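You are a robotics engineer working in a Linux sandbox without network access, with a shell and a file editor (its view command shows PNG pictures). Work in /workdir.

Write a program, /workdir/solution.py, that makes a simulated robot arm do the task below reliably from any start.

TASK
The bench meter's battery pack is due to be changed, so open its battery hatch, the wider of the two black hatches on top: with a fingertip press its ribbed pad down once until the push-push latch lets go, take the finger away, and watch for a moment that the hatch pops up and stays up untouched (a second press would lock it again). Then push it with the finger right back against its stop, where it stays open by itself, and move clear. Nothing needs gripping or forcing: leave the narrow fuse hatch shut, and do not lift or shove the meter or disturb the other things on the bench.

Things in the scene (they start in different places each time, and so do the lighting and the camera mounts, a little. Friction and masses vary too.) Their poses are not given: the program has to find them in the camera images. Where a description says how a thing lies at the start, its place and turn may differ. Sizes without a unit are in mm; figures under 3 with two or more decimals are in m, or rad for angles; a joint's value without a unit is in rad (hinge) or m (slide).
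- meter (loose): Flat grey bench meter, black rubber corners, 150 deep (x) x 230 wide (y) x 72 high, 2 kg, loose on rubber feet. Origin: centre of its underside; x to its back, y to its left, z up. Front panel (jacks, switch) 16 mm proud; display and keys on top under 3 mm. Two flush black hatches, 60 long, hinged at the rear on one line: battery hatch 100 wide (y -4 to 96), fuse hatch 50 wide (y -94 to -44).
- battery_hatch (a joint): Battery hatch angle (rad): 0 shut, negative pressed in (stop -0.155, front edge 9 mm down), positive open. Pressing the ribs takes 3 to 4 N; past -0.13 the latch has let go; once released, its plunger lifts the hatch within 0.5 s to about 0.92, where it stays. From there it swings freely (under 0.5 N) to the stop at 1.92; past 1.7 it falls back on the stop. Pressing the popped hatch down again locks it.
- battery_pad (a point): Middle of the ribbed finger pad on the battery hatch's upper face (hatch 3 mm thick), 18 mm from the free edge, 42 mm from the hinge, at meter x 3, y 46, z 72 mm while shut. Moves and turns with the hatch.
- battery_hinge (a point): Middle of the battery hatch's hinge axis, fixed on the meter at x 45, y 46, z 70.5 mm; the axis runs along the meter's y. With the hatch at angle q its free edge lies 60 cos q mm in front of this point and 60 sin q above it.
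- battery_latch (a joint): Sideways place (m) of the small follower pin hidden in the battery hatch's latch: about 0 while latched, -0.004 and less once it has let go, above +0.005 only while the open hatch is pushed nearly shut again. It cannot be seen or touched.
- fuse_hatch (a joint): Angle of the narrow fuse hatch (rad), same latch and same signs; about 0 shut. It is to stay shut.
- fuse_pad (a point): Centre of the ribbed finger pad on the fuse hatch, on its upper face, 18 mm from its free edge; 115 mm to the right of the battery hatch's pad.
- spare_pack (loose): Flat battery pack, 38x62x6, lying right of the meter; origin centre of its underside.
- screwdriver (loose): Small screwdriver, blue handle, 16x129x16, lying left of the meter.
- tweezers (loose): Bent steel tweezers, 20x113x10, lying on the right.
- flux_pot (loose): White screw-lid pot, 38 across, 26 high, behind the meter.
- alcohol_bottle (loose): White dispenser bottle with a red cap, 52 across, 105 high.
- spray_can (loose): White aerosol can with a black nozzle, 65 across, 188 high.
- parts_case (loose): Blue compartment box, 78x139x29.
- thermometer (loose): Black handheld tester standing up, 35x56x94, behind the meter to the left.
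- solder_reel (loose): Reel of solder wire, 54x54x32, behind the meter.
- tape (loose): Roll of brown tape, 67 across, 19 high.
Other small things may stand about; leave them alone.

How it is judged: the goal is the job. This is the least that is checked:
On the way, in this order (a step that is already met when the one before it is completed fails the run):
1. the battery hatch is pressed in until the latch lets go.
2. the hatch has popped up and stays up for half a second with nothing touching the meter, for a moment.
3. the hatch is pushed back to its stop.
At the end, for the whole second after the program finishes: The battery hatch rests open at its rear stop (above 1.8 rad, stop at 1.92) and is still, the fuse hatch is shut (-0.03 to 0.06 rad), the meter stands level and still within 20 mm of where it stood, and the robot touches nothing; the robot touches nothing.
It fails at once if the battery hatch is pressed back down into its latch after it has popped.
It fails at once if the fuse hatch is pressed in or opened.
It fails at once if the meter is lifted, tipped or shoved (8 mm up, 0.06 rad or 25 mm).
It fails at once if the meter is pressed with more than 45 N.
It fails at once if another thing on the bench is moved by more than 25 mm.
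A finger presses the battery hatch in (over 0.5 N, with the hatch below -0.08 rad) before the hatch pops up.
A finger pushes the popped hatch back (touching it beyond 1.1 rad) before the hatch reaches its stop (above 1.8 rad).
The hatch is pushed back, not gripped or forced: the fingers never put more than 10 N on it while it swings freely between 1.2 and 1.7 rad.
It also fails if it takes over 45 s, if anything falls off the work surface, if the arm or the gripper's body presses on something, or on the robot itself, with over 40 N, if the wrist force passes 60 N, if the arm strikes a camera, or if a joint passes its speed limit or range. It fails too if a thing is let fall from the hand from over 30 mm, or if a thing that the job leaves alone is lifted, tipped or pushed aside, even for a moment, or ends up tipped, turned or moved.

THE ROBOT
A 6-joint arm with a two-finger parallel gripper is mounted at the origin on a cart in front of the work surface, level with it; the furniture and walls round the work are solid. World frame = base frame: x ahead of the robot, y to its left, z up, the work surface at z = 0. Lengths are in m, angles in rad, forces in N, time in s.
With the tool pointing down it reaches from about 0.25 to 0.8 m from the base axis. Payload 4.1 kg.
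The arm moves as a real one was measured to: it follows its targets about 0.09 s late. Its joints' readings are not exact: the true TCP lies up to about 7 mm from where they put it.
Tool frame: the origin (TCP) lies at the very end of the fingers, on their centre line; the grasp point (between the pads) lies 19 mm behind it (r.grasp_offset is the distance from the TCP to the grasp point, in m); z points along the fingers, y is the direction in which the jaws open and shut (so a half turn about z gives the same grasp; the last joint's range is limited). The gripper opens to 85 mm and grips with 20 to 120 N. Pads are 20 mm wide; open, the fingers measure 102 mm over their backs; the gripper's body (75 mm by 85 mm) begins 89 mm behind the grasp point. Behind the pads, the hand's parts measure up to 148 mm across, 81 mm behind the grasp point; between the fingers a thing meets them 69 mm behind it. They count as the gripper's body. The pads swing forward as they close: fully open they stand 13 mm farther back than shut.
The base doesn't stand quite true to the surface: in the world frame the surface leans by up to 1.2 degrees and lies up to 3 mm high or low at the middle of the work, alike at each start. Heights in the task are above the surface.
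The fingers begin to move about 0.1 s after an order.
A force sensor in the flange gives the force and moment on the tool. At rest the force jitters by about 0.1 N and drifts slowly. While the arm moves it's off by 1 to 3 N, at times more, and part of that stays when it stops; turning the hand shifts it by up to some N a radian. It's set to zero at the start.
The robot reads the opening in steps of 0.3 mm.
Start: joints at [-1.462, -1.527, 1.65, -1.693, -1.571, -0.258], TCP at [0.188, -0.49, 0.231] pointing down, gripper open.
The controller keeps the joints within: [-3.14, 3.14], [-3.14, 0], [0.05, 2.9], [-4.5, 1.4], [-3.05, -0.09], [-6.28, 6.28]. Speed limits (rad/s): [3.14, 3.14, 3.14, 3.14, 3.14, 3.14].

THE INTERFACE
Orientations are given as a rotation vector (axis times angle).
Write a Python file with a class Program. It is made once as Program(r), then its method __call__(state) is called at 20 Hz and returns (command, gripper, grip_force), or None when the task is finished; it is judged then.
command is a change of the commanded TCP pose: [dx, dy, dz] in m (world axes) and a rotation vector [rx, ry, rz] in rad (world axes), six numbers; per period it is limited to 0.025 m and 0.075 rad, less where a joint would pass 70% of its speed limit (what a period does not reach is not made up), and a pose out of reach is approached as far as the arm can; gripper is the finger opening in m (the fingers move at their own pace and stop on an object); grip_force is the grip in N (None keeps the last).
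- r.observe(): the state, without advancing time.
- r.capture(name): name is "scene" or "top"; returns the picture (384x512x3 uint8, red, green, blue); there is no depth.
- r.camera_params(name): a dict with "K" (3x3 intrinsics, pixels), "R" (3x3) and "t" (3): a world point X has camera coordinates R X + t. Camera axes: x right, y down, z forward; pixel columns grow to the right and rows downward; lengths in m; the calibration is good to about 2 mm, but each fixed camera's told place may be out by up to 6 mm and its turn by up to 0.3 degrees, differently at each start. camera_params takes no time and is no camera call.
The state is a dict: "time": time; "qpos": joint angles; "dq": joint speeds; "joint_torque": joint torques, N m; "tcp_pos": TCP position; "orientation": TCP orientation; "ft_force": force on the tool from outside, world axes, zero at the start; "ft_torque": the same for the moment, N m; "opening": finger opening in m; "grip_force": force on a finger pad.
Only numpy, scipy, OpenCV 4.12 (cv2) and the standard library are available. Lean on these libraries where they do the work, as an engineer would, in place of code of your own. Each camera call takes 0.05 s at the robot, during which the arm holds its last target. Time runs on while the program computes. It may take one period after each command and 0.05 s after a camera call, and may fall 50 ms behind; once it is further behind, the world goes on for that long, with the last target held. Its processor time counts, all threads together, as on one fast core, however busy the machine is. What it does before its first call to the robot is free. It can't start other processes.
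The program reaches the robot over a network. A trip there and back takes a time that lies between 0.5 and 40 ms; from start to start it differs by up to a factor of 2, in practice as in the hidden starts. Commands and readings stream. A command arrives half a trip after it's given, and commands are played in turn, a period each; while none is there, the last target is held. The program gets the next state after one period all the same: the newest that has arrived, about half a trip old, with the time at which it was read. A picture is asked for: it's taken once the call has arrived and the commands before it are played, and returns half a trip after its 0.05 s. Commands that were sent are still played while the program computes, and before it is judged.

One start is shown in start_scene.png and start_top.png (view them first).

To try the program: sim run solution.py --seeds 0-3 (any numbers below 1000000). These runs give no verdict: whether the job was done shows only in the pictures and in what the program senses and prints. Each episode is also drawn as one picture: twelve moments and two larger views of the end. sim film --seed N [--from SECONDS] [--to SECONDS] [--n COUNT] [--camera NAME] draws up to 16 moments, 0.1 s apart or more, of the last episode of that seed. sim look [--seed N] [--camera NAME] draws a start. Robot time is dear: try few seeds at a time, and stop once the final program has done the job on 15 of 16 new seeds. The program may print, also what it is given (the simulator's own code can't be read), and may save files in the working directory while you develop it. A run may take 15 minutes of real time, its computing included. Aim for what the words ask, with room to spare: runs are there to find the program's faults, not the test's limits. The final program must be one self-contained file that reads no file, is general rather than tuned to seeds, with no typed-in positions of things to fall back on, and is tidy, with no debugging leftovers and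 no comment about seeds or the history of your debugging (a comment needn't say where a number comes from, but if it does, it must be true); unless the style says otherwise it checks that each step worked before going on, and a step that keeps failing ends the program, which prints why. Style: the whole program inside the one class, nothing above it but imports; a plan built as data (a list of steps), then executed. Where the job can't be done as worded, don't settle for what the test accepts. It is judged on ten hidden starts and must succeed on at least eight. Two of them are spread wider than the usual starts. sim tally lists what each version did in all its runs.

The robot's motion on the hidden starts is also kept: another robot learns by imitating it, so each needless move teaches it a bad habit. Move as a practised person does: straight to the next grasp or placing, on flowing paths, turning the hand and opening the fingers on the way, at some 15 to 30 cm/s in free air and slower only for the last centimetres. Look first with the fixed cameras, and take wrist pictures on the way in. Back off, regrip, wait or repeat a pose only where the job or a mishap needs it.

View /workdir/start_scene.png

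View /workdir/start_top.png

```bash
cd /workdir; ls -la; sim --help; sim run --help; sim look --help; sim film --help; python3 -c "import cv2,scipy,numpy;print(cv2.__version__,scipy.__version__,numpy.__version__)"; nproc
```

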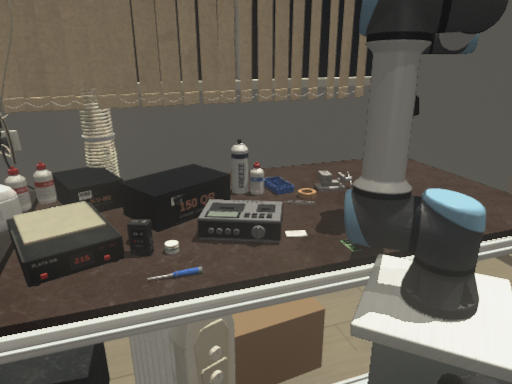

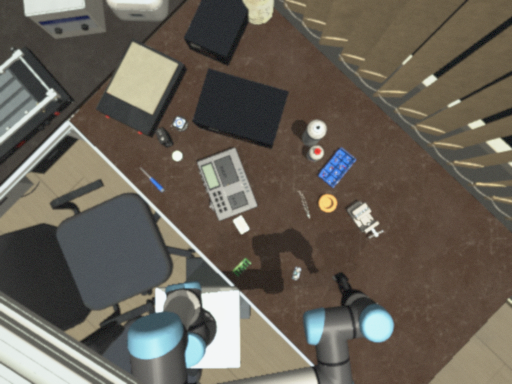

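```text
total 564
drwxr-xr-x  3 agent agent   4096 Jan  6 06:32 .
drwxr-xr-x 23 root  root    4096 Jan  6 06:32 ..
drwxr-xr-x  2 agent agent   4096 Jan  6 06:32 pics
-rw-r--r--  1 agent agent 235274 Jan  1  1970 start_scene.png
-rw-r--r--  1 agent agent 325958 Jan  1  1970 start_top.png
usage: sim [-h] {run,look,film,tally} ...

positional arguments:
  {run,look,film,tally}

options:
  -h, --help            show this help message and exit
usage: sim run [-h] [--seeds SEEDS] [--film] program

positional arguments:
  program

options:
  -h, --help     show this help message and exit
  --seeds SEEDS
  --film
usage: sim look [-h] [--seed SEED] [--camera CAMERA]

options:
  -h, --help       show this help message and exit
  --seed SEED
  --camera CAMERA
usage: sim film [-h] [--seed SEED] [--from START] [--to STOP] [--n N]
                [--camera CAMERA]

options:
  -h, --help       show this help message and exit
  --seed SEED
  --from START
  --to STOP
  --n N
  --camera CAMERA
4.12.0 1.16.1 2.3.5
4
```

```bash
cd /workdir; mkdir -p data; cat > cap.py <<'E'
import numpy as np, pickle, time, os
class Program:
    def __init__(s,r):
        s.r=r
    def __call__(s,st):
        r=s.r
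        d={n:(r.capture(n),r.camera_params(n)) for n in('scene','top')}
        d['top2']=r.capture('top'); d['st']=st
        k=len(os.listdir('data'))
        pickle.dump(d,open(f'data/c{k:03d}.pkl','wb'))
        print(k,st,d['scene'][1],d['top'][1], [a for a in dir(r) if a[0]!='_'], r.grasp_offset)
        return None
E
time sim run cap.py --seeds 0-1; ls data pics; sim look --seed 2 --camera top
```

```text
seed 0: ran (1.5 s)
  peaks (forces smoothed over 0.04 s; joint_speed as a share of its limit): {'wrist_N': 0.04, 'joint_speed': 0.0}
  printed:
    1 {'time': 0.0, 'qpos': array([-1.462104, -1.527096,  1.649604, -1.6932  , -1.5708  , -0.258108]), 'dq': array([ 6.98668053e-04, -5.18006957e-04, -1.85220899e-03, -2.82318736e-04,
           -1.31063261e-03,  6.48424509e-05]), 'joint_torque': array([-3.20286376e-01, -2.51740650e+01, -2.29338130e+01, -2.51000128e+00,
           -2.21470851e-02,  1.93531336e-03]), 'tcp_pos': array([ 0.1882714 , -0.49006519,  0.23115472]), 'orientation': array([-2.58925573e+00,  1.77901023e+00,  1.11276099e-04]), 'ft_force': array([0., 0., 0.]), 'ft_torque': array([-7.88101292e-05, -1.10888370e-03,  6.70775280e-04]), 'grip_force': 0.0, 'opening': 0.08552599999999999} {'K': array([[386.54960824,   0.        , 255.82903301],
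           [  0.        , 386.54960824, 193.80601518],
           [  0.        ,   0.        ,   1.        ]]), 'R': array([[-0.90643699, -0.42083155, -0.03567611],
           [-0.10930948,  0.3153577 , -0.94265633],
           [ 0.40795026, -0.85055884, -0.33185276]]), 't': array([0.36527458, 0.19682504, 0.82681533])} {'K': array([[367.75937188,   0.        , 255.31884272],
           [  0.        , 367.75937188, 188.34192967],
           [  0.        ,   0.        ,   1.        ]]), 'R': array([[ 2.67534464e-03, -9.99996361e-01, -3.46594132e-04],
           [-9.96521602e-01, -2.63717942e-03, -8.32931035e-02],
           [ 8.32918864e-02,  5.68226297e-04, -9.96525032e-01]]), 't': array([-0.21449267,  0.55136255,  1.34281332])} ['PlanningError', 'camera_params', 'capture', 'grasp_offset', 'observe'] 0.0188
seed 1: ran (1.51 s)
  peaks (forces smoothed over 0.04 s; joint_speed as a share of its limit): {'wrist_N': 0.04, 'joint_speed': 0.0}
  printed:
    0 {'time': 0.0, 'qpos': array([-1.462104, -1.527096,  1.649604, -1.6932  , -1.5708  , -0.258096]), 'dq': array([-0.0003428 ,  0.00021615, -0.00163008,  0.0002818 ,  0.00158744,
            0.00137893]), 'joint_torque': array([-3.19299614e-01, -2.51800319e+01, -2.29315609e+01, -2.50932552e+00,
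           -1.71187687e-02,  4.35260885e-03]), 'tcp_pos': array([ 0.1882714 , -0.49006519,  0.23115472]), 'orientation': array([-2.58924506e+00,  1.77902577e+00,  1.11276822e-04]), 'ft_force': array([0., 0., 0.]), 'ft_torque': array([0.01285259, 0.0085679 , 0.004843  ]), 'grip_force': 0.0, 'opening': 0.08552599999999999} {'K': array([[386.54960824,   0.        , 255.82903301],
           [  0.        , 386.54960824, 193.80601518],
           [  0.        ,   0.        ,   1.        ]]), 'R': array([[-0.8917151 , -0.45230505, -0.01625789],
           [-0.13898406,  0.30783793, -0.94123283],
           [ 0.43072916, -0.83705194, -0.33736692]]), 't': array([0.40363365, 0.20190031, 0.82775065])} {'K': array([[367.75937188,   0.        , 255.31884272],
           [  0.        , 367.75937188, 188.34192967],
           [  0.        ,   0.        ,   1.        ]]), 'R': array([[-0.01935655, -0.99980669,  0.00345093],
           [-0.99808547,  0.01912021, -0.05882024],
           [ 0.05874289, -0.00458288, -0.99826263]]), 't': array([-0.22072155,  0.52259971,  1.3503353 ])} ['PlanningError', 'camera_params', 'capture', 'grasp_offset', 'observe'] 0.0188
2 run
data:
c000.pkl
c001.pkl

pics:
picture: /workdir/pics/look_1.png

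real	0m32.608s
user	0m0.044s
sys	0m0.020s
```

```bash
cd /workdir; cat > v.py <<'E'
import pickle,cv2,numpy as np,sys
rows=[]
for k in (1,0):
    d=pickle.load(open(f'data/c{k:03d}.pkl','rb'))
    for n in('scene','top'):
        cv2.imwrite(f'pics/c{k}_{n}.png',cv2.resize(d[n][0][...,::-1],None,fx=3,fy=3,interpolation=cv2.INTER_CUBIC))
        p=d[n][1]; print(n,-p['R'].T@p['t'])
    print(np.std(d['top2'].astype(float)-d['top'][0]))
E
python3 v.py; ls pics
```

View /workdir/pics/c1_top.png

View /workdir/pics/c1_scene.png

View /workdir/pics/look_1.png

```text
scene [0.0153137  0.79490386 0.4729509 ]
top [ 0.43817308 -0.21380087  1.38399744]
2.452348963553936
scene [0.03145081 0.81328325 0.47585312]
top [ 0.43800417 -0.22448268  1.3794904 ]
2.4764330832120627
c0_scene.png
c0_top.png
c1_scene.png
c1_top.png
look_1.png
```

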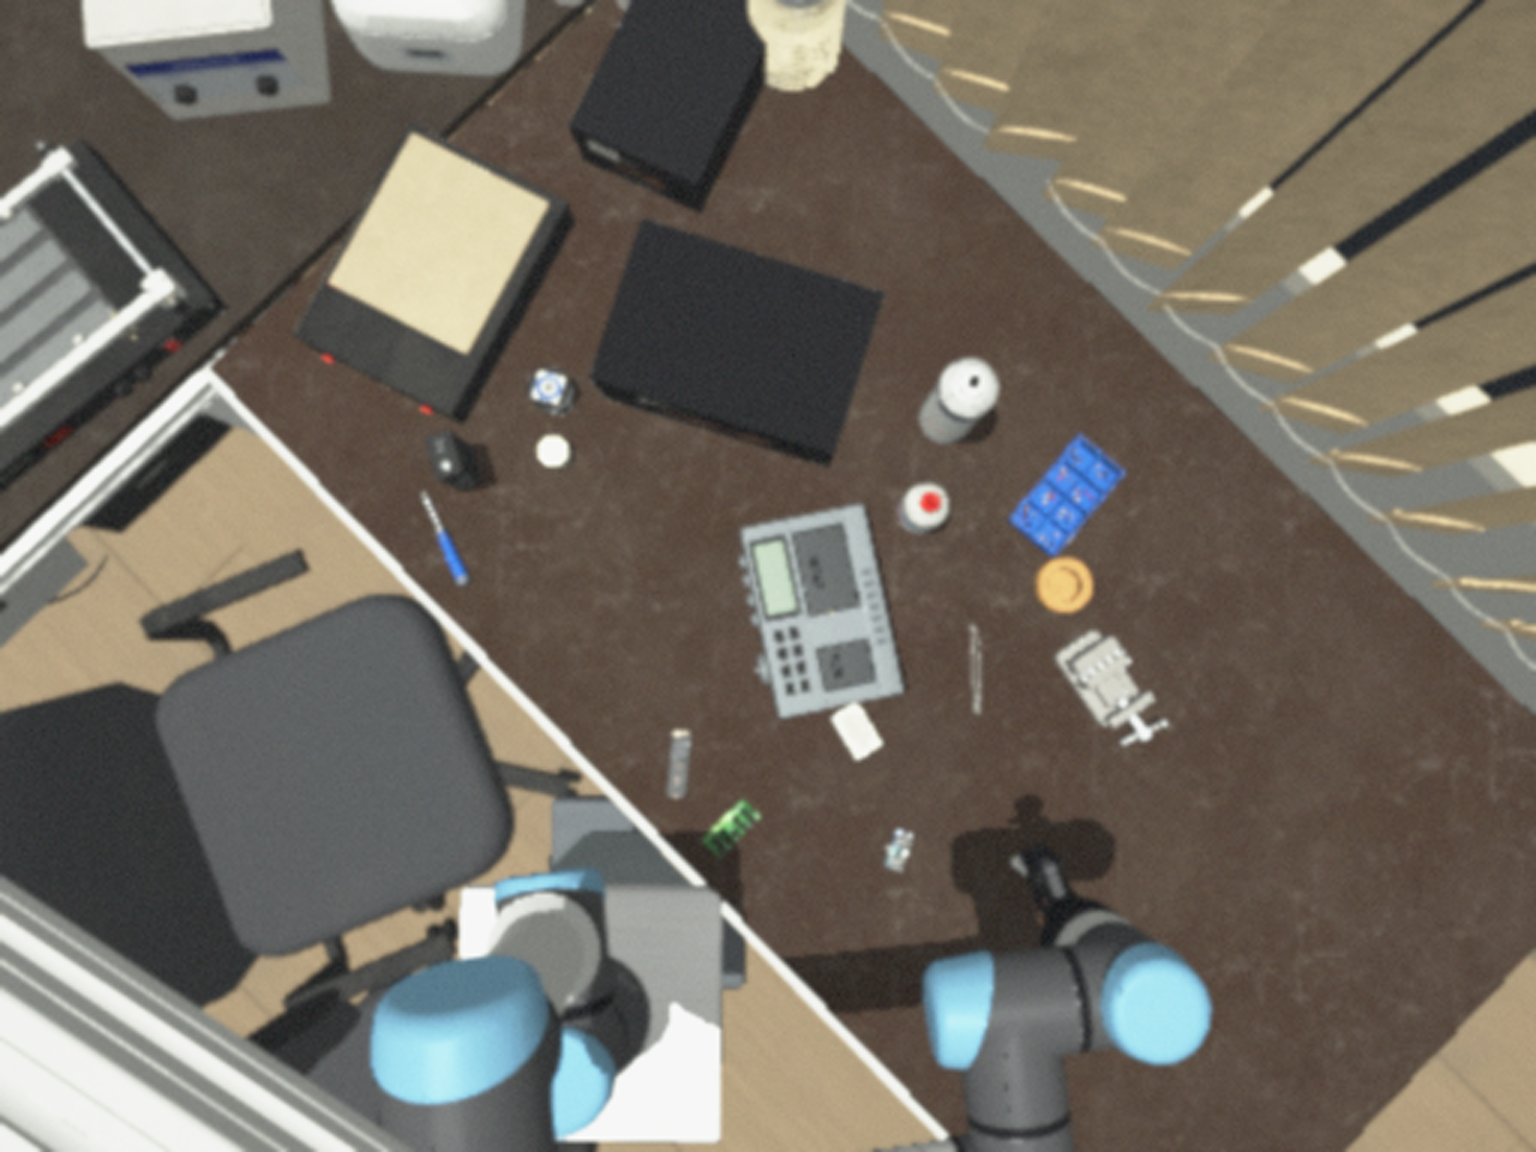

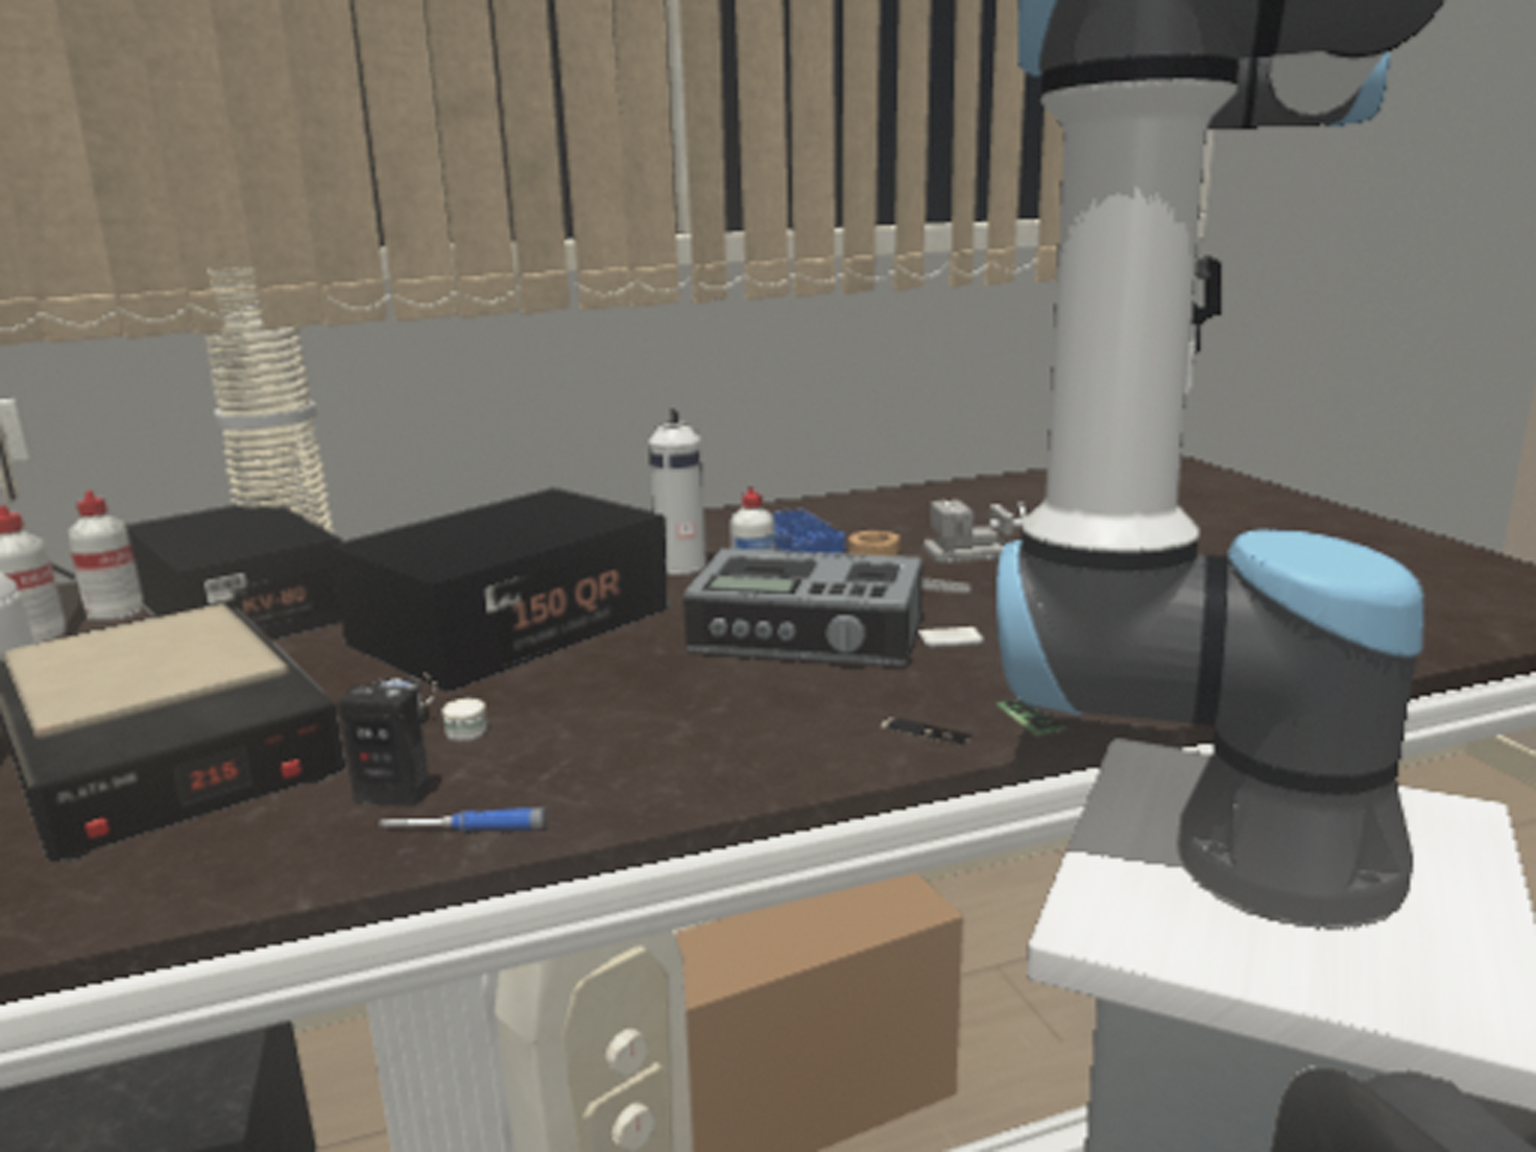

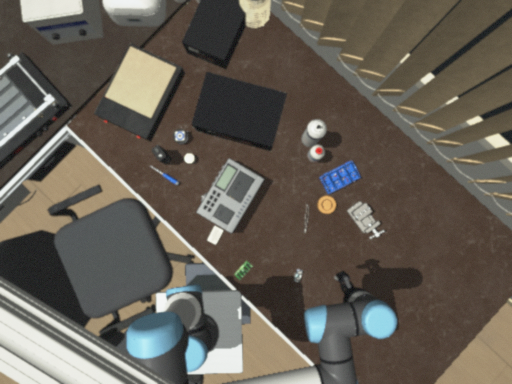

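```bash
cd /workdir; cat > v2.py <<'E'
import pickle,cv2,numpy as np
from scipy.optimize import least_squares
def H(p,x,y,yaw,z=0.072):
    c,s=np.cos(yaw),np.sin(yaw)
    M=np.array([[c,-s,x],[s,c,y],[0,0,z]])
    A=p['R']@M; A[:,2]+=p['t']
    return p['K']@A
def templ(res,hx,hy):
    X,Y=np.meshgrid(np.arange(-hx,hx+1e-9,res),np.arange(-hy,hy+1e-9,res))
    T=np.full(X.shape,.25,np.float32)
    def b(x0,x1,y0,y1,v): T[(X>x0)&(X<x1)&(Y>y0)&(Y<y1)]=v
    b(-.075,.075,-.115,.115,.65);b(-.015,.045,-.004,.096,.33);b(-.015,.045,-.094,-.044,.33)
    return T,X,Y
out=[]
for k in (0,1):
    d=pickle.load(open(f'data/c{k:03d}.pkl','rb')); im,p=d['top']
    g=im.mean(2).astype(np.float32)
    T,X,Y=templ(.004,.088,.128)
    best=(-1,)
    for yaw in np.arange(-np.pi,np.pi,.05):
        S=np.array([[.004,0,-.4],[0,.004,-.4],[0,0,1]])
        w=cv2.warpPerspective(g,H(p,.4,-.2,yaw)@S,(200,200),flags=cv2.WARP_INVERSE_MAP|1)
        _,m,_,l=cv2.minMaxLoc(cv2.matchTemplate(w,T,cv2.TM_CCOEFF_NORMED))
        if m>best[0]:
            a,b=l[0]*.004-.4+.088,l[1]*.004-.4+.128
            best=(m,.4+a*np.cos(yaw)-b*np.sin(yaw),-.2+a*np.sin(yaw)+b*np.cos(yaw),yaw)
    print(best)
    S=np.array([[.0004,0,-.12],[0,-.0004,.14],[0,0,1]])
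    for n in('top','scene'):
        im,p=d[n]
        w=cv2.warpPerspective(im,H(p,*best[1:])@S,(600,700),flags=cv2.WARP_INVERSE_MAP|cv2.INTER_CUBIC)
        for v in range(-100,101,20): cv2.line(w,(int((v+120)/.4),0),(int((v+120)/.4),12),(255,0,0))
        for v in range(-120,121,20): cv2.line(w,(0,int((140-v)/.4)),(12,int((140-v)/.4)),(255,0,0))
        cv2.drawMarker(w,(int(123/.4),int(94/.4)),(255,255,0))
        out.append(w)
cv2.imwrite('pics/rect.png',np.vstack([np.hstack(out[:2]),np.hstack(out[2:])])[...,::-1])
E
python3 v2.py
```

View /workdir/pics/rect.png

```text
(0.8199768662452698, np.float64(0.5316537031623432), np.float64(-0.12392567815851632), np.float64(2.5584073464101866))
(0.8106274604797363, np.float64(0.49582382103727873), np.float64(-0.27622201336763275), np.float64(-1.3415926535897995))
```

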